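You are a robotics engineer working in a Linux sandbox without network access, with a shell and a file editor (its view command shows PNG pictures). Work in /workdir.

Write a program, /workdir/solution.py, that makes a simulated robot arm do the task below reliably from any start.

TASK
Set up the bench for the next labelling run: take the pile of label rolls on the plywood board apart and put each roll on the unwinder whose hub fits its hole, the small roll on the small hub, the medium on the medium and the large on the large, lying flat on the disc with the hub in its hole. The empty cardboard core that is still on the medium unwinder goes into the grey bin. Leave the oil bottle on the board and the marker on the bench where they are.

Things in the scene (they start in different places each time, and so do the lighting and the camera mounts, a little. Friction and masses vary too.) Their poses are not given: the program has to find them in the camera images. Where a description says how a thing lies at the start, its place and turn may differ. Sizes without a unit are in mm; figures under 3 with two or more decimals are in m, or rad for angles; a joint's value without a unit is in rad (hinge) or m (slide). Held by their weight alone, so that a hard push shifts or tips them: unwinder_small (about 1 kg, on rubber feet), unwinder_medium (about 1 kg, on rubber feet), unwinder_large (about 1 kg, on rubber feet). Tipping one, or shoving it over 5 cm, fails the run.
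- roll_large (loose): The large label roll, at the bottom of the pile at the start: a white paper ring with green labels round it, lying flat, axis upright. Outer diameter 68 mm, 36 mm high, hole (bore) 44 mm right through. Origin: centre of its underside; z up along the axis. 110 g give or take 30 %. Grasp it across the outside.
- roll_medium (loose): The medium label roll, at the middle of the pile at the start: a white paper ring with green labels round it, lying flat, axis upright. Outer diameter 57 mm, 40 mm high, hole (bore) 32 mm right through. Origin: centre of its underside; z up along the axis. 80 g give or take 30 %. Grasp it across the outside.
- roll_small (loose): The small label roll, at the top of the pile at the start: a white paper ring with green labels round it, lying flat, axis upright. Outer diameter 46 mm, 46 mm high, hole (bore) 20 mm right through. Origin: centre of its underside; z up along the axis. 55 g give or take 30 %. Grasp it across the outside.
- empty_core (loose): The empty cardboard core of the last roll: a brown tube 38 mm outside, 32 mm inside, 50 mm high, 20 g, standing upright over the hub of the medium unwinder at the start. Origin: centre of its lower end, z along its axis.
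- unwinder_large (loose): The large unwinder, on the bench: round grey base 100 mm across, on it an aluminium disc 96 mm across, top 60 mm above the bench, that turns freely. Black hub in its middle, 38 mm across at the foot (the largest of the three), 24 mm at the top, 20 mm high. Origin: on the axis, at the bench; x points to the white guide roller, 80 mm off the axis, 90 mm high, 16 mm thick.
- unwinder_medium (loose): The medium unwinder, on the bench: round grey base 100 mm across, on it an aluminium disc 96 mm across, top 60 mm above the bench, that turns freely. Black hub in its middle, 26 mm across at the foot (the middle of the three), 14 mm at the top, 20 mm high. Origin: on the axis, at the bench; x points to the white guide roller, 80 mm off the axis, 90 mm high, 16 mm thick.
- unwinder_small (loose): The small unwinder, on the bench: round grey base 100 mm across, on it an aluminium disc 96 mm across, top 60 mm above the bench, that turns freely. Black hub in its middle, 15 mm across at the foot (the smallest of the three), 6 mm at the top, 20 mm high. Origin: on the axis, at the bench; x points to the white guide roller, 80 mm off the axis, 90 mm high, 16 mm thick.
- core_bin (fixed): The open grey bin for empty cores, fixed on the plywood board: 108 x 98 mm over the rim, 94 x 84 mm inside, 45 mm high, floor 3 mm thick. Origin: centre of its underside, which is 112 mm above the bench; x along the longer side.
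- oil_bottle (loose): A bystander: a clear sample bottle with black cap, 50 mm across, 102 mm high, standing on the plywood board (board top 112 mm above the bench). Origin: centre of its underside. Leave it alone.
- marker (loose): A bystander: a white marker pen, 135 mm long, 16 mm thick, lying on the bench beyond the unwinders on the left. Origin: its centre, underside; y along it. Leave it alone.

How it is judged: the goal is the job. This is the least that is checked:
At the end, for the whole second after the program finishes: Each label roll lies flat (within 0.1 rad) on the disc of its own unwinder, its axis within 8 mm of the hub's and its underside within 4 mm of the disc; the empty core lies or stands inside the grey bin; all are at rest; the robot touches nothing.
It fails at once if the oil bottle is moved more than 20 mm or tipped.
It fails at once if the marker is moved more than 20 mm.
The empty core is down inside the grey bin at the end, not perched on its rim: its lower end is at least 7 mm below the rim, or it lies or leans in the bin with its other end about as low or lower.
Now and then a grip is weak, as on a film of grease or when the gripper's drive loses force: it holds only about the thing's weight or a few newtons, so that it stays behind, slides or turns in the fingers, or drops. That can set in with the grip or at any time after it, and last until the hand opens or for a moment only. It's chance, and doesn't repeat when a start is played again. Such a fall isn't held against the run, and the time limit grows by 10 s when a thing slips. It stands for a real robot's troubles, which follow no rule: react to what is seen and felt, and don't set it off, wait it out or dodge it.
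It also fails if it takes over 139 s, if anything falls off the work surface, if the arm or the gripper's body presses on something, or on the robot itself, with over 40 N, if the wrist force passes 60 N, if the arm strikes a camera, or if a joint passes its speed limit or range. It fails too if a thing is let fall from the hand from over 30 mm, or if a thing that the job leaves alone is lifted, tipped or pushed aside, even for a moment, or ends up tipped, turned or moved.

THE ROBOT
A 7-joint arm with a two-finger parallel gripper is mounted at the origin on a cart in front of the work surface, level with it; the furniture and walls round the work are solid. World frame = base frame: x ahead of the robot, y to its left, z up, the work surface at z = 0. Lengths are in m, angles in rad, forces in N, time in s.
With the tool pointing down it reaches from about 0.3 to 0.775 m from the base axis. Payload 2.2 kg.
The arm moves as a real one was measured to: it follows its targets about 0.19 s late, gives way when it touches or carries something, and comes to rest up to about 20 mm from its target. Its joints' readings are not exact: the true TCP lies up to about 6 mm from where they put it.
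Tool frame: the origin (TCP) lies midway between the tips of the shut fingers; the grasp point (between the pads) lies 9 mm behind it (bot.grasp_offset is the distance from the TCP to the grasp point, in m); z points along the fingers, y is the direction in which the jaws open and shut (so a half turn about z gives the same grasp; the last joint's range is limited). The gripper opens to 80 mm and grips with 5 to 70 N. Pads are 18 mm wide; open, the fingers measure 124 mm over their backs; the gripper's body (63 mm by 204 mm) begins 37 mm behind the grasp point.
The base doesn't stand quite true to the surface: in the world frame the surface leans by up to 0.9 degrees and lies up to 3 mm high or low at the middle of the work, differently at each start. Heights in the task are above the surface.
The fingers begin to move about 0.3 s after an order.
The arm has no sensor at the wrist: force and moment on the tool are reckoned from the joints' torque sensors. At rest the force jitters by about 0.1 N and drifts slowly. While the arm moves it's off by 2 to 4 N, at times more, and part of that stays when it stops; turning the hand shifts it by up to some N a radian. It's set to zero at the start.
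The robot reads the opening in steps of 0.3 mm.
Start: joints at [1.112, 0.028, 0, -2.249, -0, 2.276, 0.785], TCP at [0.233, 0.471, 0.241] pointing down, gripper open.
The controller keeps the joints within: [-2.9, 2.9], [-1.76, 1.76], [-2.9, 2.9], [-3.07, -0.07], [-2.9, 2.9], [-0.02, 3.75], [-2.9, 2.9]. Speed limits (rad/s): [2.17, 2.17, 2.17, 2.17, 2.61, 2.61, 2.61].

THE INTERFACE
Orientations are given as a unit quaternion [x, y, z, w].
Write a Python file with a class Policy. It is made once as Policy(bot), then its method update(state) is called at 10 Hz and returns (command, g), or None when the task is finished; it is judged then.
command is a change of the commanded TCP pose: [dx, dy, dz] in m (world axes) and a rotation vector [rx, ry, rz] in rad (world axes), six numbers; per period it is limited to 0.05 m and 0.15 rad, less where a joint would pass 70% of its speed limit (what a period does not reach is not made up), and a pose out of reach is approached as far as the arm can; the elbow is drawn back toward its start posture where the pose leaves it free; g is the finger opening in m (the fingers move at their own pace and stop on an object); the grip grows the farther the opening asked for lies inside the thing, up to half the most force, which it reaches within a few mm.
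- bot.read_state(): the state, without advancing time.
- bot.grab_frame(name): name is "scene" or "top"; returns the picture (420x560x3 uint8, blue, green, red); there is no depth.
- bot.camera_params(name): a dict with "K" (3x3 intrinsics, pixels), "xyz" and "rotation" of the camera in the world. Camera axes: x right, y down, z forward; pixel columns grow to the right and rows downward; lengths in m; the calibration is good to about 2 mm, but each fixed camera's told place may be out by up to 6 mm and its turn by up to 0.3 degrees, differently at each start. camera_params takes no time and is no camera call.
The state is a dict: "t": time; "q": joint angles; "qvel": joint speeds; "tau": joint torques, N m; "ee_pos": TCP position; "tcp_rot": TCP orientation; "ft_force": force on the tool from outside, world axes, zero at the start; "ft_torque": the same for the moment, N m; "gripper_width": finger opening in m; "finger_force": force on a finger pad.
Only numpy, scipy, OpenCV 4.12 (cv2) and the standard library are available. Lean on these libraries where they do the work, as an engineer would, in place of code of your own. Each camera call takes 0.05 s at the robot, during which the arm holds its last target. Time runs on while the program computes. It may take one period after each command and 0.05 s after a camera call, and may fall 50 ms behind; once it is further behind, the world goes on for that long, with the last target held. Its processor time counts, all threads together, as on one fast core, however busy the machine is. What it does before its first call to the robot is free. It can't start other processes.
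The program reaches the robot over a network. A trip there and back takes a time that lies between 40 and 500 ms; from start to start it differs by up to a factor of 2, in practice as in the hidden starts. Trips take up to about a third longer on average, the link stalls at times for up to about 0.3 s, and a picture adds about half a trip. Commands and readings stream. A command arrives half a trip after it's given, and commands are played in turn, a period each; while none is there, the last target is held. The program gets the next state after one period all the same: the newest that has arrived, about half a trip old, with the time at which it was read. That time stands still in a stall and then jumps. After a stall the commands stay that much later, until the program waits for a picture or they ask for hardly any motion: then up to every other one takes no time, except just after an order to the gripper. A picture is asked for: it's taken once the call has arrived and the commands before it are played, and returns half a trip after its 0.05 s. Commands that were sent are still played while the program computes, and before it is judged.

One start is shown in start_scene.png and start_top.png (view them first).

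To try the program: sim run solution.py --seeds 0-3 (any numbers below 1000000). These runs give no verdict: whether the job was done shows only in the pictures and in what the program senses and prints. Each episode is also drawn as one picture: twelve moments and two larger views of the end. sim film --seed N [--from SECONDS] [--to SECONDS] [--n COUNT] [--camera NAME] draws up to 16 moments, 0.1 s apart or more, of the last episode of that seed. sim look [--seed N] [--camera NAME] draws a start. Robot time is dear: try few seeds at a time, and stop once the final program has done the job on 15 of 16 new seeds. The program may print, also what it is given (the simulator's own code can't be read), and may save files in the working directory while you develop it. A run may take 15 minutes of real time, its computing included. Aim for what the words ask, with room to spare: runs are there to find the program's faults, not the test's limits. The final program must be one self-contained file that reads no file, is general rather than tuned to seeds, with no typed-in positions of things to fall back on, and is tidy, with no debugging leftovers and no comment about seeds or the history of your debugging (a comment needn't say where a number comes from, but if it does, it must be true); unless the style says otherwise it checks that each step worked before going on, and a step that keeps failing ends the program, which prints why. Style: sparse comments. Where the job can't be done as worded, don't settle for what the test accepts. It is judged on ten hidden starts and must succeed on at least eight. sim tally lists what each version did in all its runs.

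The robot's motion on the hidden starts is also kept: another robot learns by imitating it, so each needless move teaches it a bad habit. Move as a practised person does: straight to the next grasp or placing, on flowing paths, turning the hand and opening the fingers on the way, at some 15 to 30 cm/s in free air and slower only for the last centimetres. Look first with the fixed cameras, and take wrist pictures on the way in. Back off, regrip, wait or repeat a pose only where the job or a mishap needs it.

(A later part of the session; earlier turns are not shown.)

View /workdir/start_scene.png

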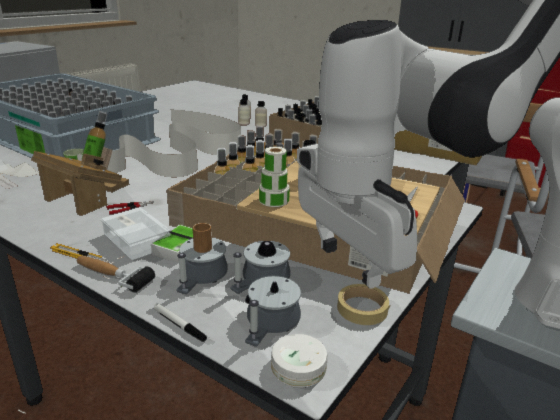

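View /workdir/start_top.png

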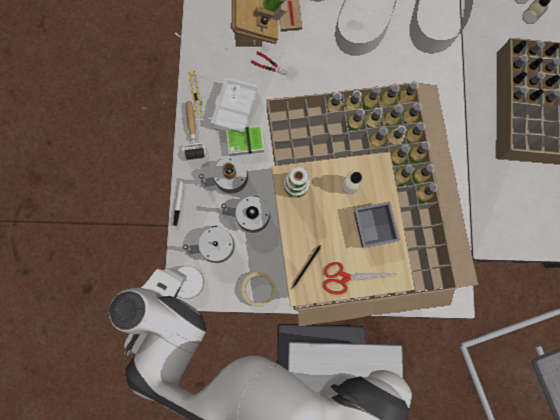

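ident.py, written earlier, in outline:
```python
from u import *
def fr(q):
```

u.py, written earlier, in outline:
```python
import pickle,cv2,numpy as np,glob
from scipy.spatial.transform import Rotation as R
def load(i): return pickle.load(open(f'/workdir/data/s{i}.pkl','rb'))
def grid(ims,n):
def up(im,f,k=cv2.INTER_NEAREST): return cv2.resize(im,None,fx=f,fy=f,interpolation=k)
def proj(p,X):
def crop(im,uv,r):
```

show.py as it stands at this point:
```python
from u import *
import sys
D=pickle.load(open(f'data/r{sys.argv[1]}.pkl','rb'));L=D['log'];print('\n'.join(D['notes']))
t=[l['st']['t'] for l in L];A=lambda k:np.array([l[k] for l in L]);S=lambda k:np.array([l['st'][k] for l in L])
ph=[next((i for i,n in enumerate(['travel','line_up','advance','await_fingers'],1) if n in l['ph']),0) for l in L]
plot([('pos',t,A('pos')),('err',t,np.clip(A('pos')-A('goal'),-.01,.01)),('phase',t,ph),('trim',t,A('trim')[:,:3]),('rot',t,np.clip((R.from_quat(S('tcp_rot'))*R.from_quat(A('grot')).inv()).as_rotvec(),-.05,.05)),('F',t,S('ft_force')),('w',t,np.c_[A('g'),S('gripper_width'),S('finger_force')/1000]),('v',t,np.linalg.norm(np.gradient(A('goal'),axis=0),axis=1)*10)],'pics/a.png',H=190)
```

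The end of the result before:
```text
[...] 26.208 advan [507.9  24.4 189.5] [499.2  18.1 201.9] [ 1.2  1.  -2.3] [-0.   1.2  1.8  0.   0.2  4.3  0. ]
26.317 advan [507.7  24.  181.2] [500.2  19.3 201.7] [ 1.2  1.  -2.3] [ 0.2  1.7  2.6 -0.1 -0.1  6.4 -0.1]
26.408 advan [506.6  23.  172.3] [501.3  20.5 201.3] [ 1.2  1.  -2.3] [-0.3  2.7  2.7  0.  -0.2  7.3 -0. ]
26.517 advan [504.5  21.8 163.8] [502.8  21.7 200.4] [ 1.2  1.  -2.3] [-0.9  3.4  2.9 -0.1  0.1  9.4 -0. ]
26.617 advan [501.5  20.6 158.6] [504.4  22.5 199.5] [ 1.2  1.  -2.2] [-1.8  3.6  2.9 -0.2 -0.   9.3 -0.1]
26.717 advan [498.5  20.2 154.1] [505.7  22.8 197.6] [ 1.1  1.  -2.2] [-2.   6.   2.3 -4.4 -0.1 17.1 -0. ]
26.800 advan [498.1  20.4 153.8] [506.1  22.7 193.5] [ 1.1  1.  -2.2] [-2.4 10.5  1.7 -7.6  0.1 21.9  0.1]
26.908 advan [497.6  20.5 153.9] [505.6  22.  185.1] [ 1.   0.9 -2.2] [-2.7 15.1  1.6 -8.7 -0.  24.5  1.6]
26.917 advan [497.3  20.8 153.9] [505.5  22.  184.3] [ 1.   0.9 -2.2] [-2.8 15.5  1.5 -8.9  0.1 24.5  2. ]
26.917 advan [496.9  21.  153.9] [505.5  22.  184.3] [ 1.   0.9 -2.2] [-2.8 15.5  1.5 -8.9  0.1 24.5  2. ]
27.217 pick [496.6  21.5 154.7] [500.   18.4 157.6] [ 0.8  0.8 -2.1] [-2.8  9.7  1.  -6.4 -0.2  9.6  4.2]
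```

```bash
cd /workdir; mkdir -p data/v1; cp data/r?.pkl data/v1/; cat > ident3.py <<'E'
from ident import *
from scipy.optimize import least_squares
runs=[]
for f in glob.glob('data/p?.pkl'):
    L=pickle.load(open(f,'rb'))[0][:-150];runs.append(([l[3] for l in L],np.array([l[0] for l in L]),R.from_quat([l[1] for l in L]),np.zeros(len(L))))
for f in glob.glob('data/v*/r*.pkl'):
    L=pickle.load(open(f,'rb'))['log'];o=np.array([l['trim']+l['lead'] for l in L])
    runs.append(([l['st'] for l in L],np.array([l['goal'] for l in L])+o[:,:3],R.from_rotvec(o[:,3:])*R.from_quat([l['grot'] for l in L]),np.array([np.interp(l['held'] or 0,[0,.038,.046,.068],[0,.2,.55,1.1]) for l in L])))
W=np.array([1,1,1,.15,.15,.15]);S=[]
for st,c,r,m in runs:
    t=np.array([s['t'] for s in st]);v=np.array([s['qvel'] for s in st]);q=np.array([s['q'] for s in st]);sg=np.zeros(7)
    for i in range(1,len(st)-1):
        sg=np.clip(sg+(q[i]-q[i-1])/.0005,-1,1)
        if i<10 or abs(t[i+1]-t[i-1]-.2)>.03 or np.linalg.norm(st[i]['ft_force']-st[i-9]['ft_force'])>5:continue
        J=jac(q[i],st[i]['ee_pos'])
        if np.linalg.norm(J[:3]@v[i])<.015: continue
        E=np.c_[c[i-9:i-1]-st[i]['ee_pos'],(r[i-9:i-1]*R.from_quat(st[i]['tcp_rot']).inv()).as_rotvec()]*W
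        u=np.linspace(0,7,141);Ef=np.array([np.interp(u,range(8),e) for e in E.T]).T;k=np.argmin((Ef**2).sum(1))
        T=J@v[i]*W;T/=np.linalg.norm(T)
        S.append((J,sg.copy(),v[i],(v[i+1]-v[i-1])/.2,Ef[k],np.eye(6)-np.outer(T,T),m[i],9-u[k]))
J,sg,v,a,E,P,m,dl=map(np.array,zip(*S));print(len(J),'delay',np.percentile(dl,[5,25,50,75,95]))
sp=np.linalg.norm((J@v[...,None])[:,:3,0],axis=1);slow=sp<.1
b=(P@E[...,None])[...,0];print('raw',b[slow].std(0)*1000)
for kx,kr in ((0,0),(200,5),(400,15),(750,15),(1500,15),(750,5)):
    K=np.diag([40,30,50,25,35,25,10.])+J.transpose(0,2,1)@np.diag([kx]*3+[kr]*3)@J;C=J@np.linalg.inv(K);JT=J.transpose(0,2,1)
    A=np.concatenate([C*sg[:,None],C*v[:,None],C*a[:,None],C@JT[:,:,2:3]*m[:,None,None],C@JT[:,:,2:3],J@a[...,None],np.tile(np.eye(6),(len(J),1,1))],2)*W[:,None]
    A=(P@A).reshape(-1,A.shape[2]);w=np.ones(len(A))
    for _ in range(5):
        x=np.linalg.lstsq(A*w[:,None],b.ravel()*w,rcond=1e-5)[0];e=A@x-b.ravel();w=1/np.sqrt(1+(e/.001)**2)
    print(kx,kr,e.reshape(-1,6)[slow].std(0)*1000,e.reshape(-1,6).std(0)*1000);print('  ',x[:7],x[7:14],'\n  ',x[14:21],x[21:])
E
python3 ident3.py
cat > off.py <<'E'
from u import *
import types
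def mod():
    import sys
    M=types.ModuleType('sol');sys.modules['sol']=M;exec(compile(''.join(open(f'/workdir/p{i}.py').read() for i in (1,2,3)),'sol','exec'),M.__dict__);return M
class Bot:
    grasp_offset=.0088
    def __init__(s,d): s.d=d
    def camera_params(s,n): return s.d[n+'_p']
    def grab_frame(s,n): return s.d[n]
    def read_state(s): return s.d['st']
def start(M,d):
    P=M.Policy(Bot(d));P.arm=M.Arm(d['st'],P.survey);P.survey_bench();return P
def run(M,f):
    D=pickle.load(open(f,'rb'));d={n+'_p':D['P'][n] for n in D['P']};d['st']=D['log'][0]['st']
    for p in D['pics'][:2]: d[p['name']]=p['im']
    return start(M,d),D
E
python3 - <<'E'
from off import *
M=mod();o=[]
for i in range(16):
    P=start(M,load(i));o.append(up(cv2.applyColorMap(np.uint8(P.terrain().heights[::-1,::-1][30:170,30:210]*1000),cv2.COLORMAP_TURBO),2.6))
cv2.imwrite('pics/a.png',grid(o,4))
E
```

View /workdir/pics/a.png

```text
1287 delay [3.6  3.9  4.25 4.75 6.6 ]
raw [3.0644 2.1306 1.8132 1.2334 1.1382 1.584 ]
0 0 [1.8667 1.3052 1.3105 1.1048 1.1951 1.193 ] [2.3625 1.3553 1.9635 1.3389 1.833  1.1578]
   [0.0294 0.1108 0.0635 0.0873 0.2434 0.3173 0.1188] [-1.1828  0.9075 -1.3338  1.1238  0.6993  1.4372 -0.1725] 
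   [ 0.1863  0.0136  0.0179 -0.0605 -0.0962 -0.1426 -0.031 ] [ 0.0883  0.0645  0.001  -0.0029 -0.      0.0004  0.0026 -0.0048 -0.0038]
200 5 [1.5052 1.2218 1.0695 1.0059 0.9858 1.1273] [1.5848 1.1325 1.2207 1.0494 1.2949 1.1598]
   [0.0462 0.3135 0.2779 0.5736 0.3602 0.5577 0.1746] [2.0963 3.8589 2.2575 4.0581 2.1107 1.297  0.3887] 
   [-0.1689 -0.1774 -1.4595 -0.6256 -0.5121 -0.3992 -0.1617] [ 0.7352  1.3719  0.008  -0.0039 -0.0004 -0.0026  0.0013  0.0012 -0.0033]
400 15 [1.4225 1.2401 1.1888 1.0293 1.0742 1.0795] [1.704  1.1736 1.4453 1.1148 1.5973 1.1654]
   [0.0875 0.5161 0.5239 0.7681 0.4711 0.7509 0.278 ] [-0.2601  3.8635 -1.1991  4.5368  1.3229  1.0235  0.312 ] 
   [-0.0205 -0.2444 -2.4566 -0.7982 -0.5629 -0.5586 -0.2131] [ 1.495   4.1919  0.0081 -0.0039 -0.0002 -0.0059  0.0006  0.0039 -0.0027]
750 15 [1.3864 1.1427 1.1895 1.111  1.4696 1.0616] [1.8508 1.1454 1.5091 1.3032 2.5081 1.1178]
   [0.1937 0.9356 0.7208 0.8671 0.4333 0.9909 0.3028] [-3.2031  4.2336 -5.1565  6.3514  1.2166  0.7942  0.1222] 
   [ 0.1153 -0.3616 -2.662  -0.9542 -0.3931 -0.6363 -0.1896] [ 2.496   7.8689  0.0069 -0.0034 -0.     -0.0069  0.0008  0.0049 -0.0029]
1500 15 [1.8917 1.2199 1.2896 1.1688 1.7184 1.0446] [3.1702 1.4854 1.6409 1.4401 3.2386 1.1025]
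   [0.5979 1.7133 0.7254 0.8039 0.3812 1.3345 0.3169] [ -9.0984   4.3272 -10.3277   6.2397   0.4624  -0.4507  -0.0998] 
   [ 0.289  -0.4499 -0.8358 -0.3063 -0.0406 -0.5422 -0.1317] [ 4.0456 16.2205  0.0052 -0.0028  0.0004 -0.0079  0.0007  0.0047 -0.0031]
750 5 [1.4319 1.1176 1.1389 1.1573 1.6688 1.082 ] [1.9016 1.1326 1.4027 1.4316 3.0361 1.0965]
   [0.2255 0.9485 0.4811 0.8101 0.2977 0.96   0.184 ] [-2.695   3.6862 -3.4671  7.2482  1.1332  0.9189  0.0418] 
   [-0.144  -0.2398 -1.7805 -0.9344 -0.2837 -0.6111 -0.1261] [ 2.2408  5.6211  0.0063 -0.0032 -0.     -0.0045  0.0014  0.0046 -0.0033]
```

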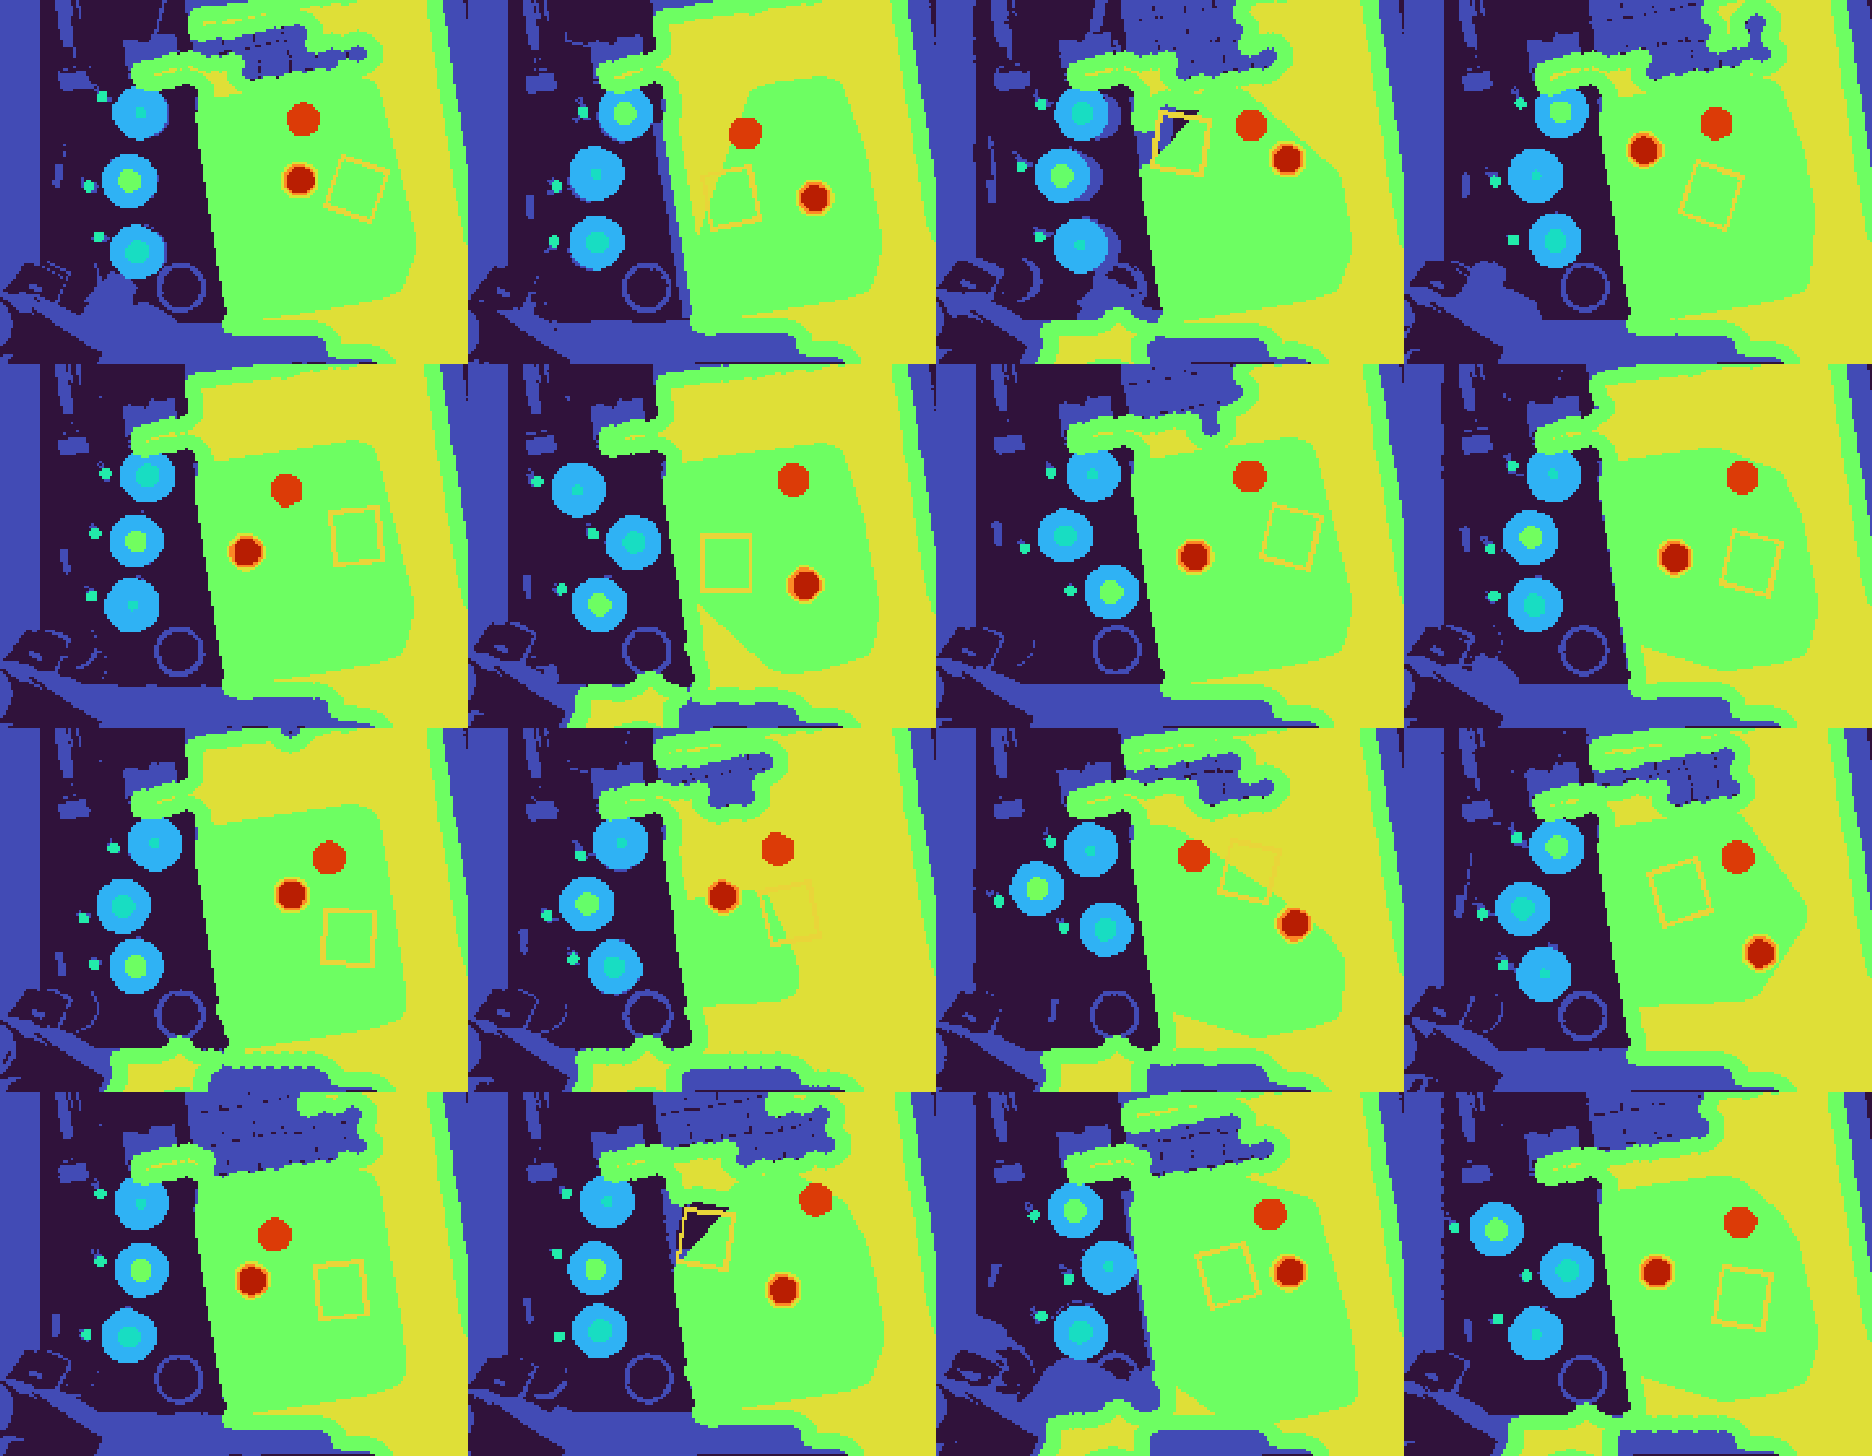

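```bash
cd /workdir; sed -i '/^for kx,kr in/,$d' ident3.py; cat >> ident3.py <<'E'
JT=J.transpose(0,2,1);ws=np.repeat(np.where(slow,1,.5),6)
def fit(p,use,show=False):
    K=np.diag(np.array([40,30,50,25,35,25,10.]))+JT@np.diag([np.exp(p[0])]*3+[np.exp(p[1])]*3)@J;C=J@np.linalg.inv(K)
    tw=J@v[...,None]
    T=dict(f=C*sg[:,None],v=C*v[:,None],a=C*a[:,None],m=C@JT[:,:,2:3]*m[:,None,None],g=C@JT[:,:,2:3],A=J@a[...,None],c=np.tile(np.eye(6),(len(J),1,1)),d=C@JT[:,:,:3]@tw[:,:3],M=C@JT[:,:,:3]@(J@a[...,None])[:,:3],x=np.tile(np.eye(6)[:,:3],(len(J),1,1)))
    A=np.concatenate([T[k] for k in use],2)*W[:,None];A=(P@A).reshape(-1,A.shape[2]);w=ws
    for _ in range(3):
        x=np.linalg.lstsq(A*w[:,None],b.ravel()*w,rcond=1e-6)[0];e=A@x-b.ravel();w=ws/np.sqrt(1+(e/.0015)**2)
    if show:
        print(use,np.exp(p),e.reshape(-1,6)[slow].std(0)*1000,e.reshape(-1,6).std(0)*1000);i=0
        for k in use: n=T[k].shape[2];print('    ',k,x[i:i+n]);i+=n
    return e*w*1000
for use in ('fc','fvc','fvAc','fvAx','fvAmgc','fvAdMmgc','fvaAdMmgc'):
    fit(least_squares(fit,np.log([300,8]),args=(use,),max_nfev=12).x,use,True)
E
python3 ident3.py
```

```text
1287 delay [3.6  3.9  4.25 4.75 6.6 ]
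raw [3.0644 2.1306 1.8132 1.2334 1.1382 1.584 ]
fc [520.3242   7.562 ] [1.9664 1.3157 1.3229 1.1228 1.2191 1.0913] [4.2711 1.9803 1.8726 1.1287 1.5018 1.2212]
     f [-0.1518  0.9634 -0.2004  1.1151  0.3811  0.752   0.2212]
     c [-0.0009  0.0003  0.0029  0.0038 -0.0067 -0.003 ]
fvc [150.4651   1.069 ] [1.5662 1.1839 1.0804 1.0203 1.1306 1.13  ] [1.888  1.295  1.4877 1.0916 1.353  1.205 ]
     f [0.0235 0.1845 0.0021 0.3888 0.2599 0.5555 0.1349]
     v [3.0753 4.2897 4.9206 4.8338 2.3176 1.1284 0.4386]
     c [-0.0013  0.0003  0.0021  0.0033 -0.0066 -0.0031]
fvAc [167.0156   1.3853] [1.5372 1.1153 1.0147 1.0176 1.1378 1.1172] [1.9412 1.2394 1.3464 1.0922 1.3626 1.2704]
     f [0.0454 0.217  0.0179 0.4262 0.2669 0.5874 0.1392]
     v [3.0137 4.1945 4.8294 4.7954 2.212  0.933  0.4278]
     A [0.0029]
     c [-0.0014  0.0003  0.0024  0.0033 -0.0065 -0.003 ]
fvAx [245.6615   2.486 ] [1.5724 1.1407 1.0375 1.075  1.2181 1.0923] [1.8996 1.2329 1.399  1.1491 1.6602 1.2785]
     f [0.0965 0.2269 0.1113 0.5394 0.2954 0.8296 0.1447]
     v [2.2027 4.2138 3.7385 5.0918 1.9746 0.325  0.3692]
     A [0.0034]
     x [-0.0016  0.0003  0.0025]
fvAmgc [206.4678   2.8729] [1.4802 1.1217 1.0345 1.0402 1.0534 1.1081] [1.9261 1.2533 1.3621 1.0845 1.3225 1.2853]
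     f [0.0375 0.2399 0.0776 0.4713 0.2915 0.6112 0.1578]
     v [2.1604 4.0022 4.5143 4.8121 2.0934 0.7387 0.3748]
     A [0.0035]
     m [0.4236]
     g [1.204]
     c [-0.0026 -0.0001 -0.0017  0.0016 -0.0005 -0.0029]
fvAdMmgc [200.2452   4.0151] [1.4161 1.085  0.975  0.9975 0.9771 1.111 ] [1.6647 1.1798 1.311  1.062  1.2722 1.0653]
     f [0.0867 0.2676 0.1897 0.4696 0.3142 0.5781 0.1714]
     v [ 0.8765  3.0177  1.573   3.778   0.8071  0.1908 -0.0616]
     A [-0.0045]
     d [-7.4001]
     M [2.703]
     m [0.5361]
     g [1.0373]
     c [-0.0027 -0.0001 -0.0012  0.0017 -0.001  -0.0031]
fvaAdMmgc [203.3387   4.1728] [1.3345 1.0795 0.9384 0.9906 0.9795 1.1046] [1.5924 1.1125 1.1699 1.0686 1.3437 1.0606]
     f [0.0688 0.2755 0.192  0.4585 0.323  0.5757 0.1751]
     v [ 1.1929  3.1467  1.6797  3.8425  0.5641  0.3621 -0.0321]
     a [ 0.4569  0.2584 -0.542  -0.3004  0.1127  0.0105  0.0658]
     A [-0.008]
     d [-7.5282]
     M [3.4669]
     m [0.5924]
     g [1.1397]
     c [-0.0028 -0.0002 -0.0016  0.0014 -0.0004 -0.0029]
```

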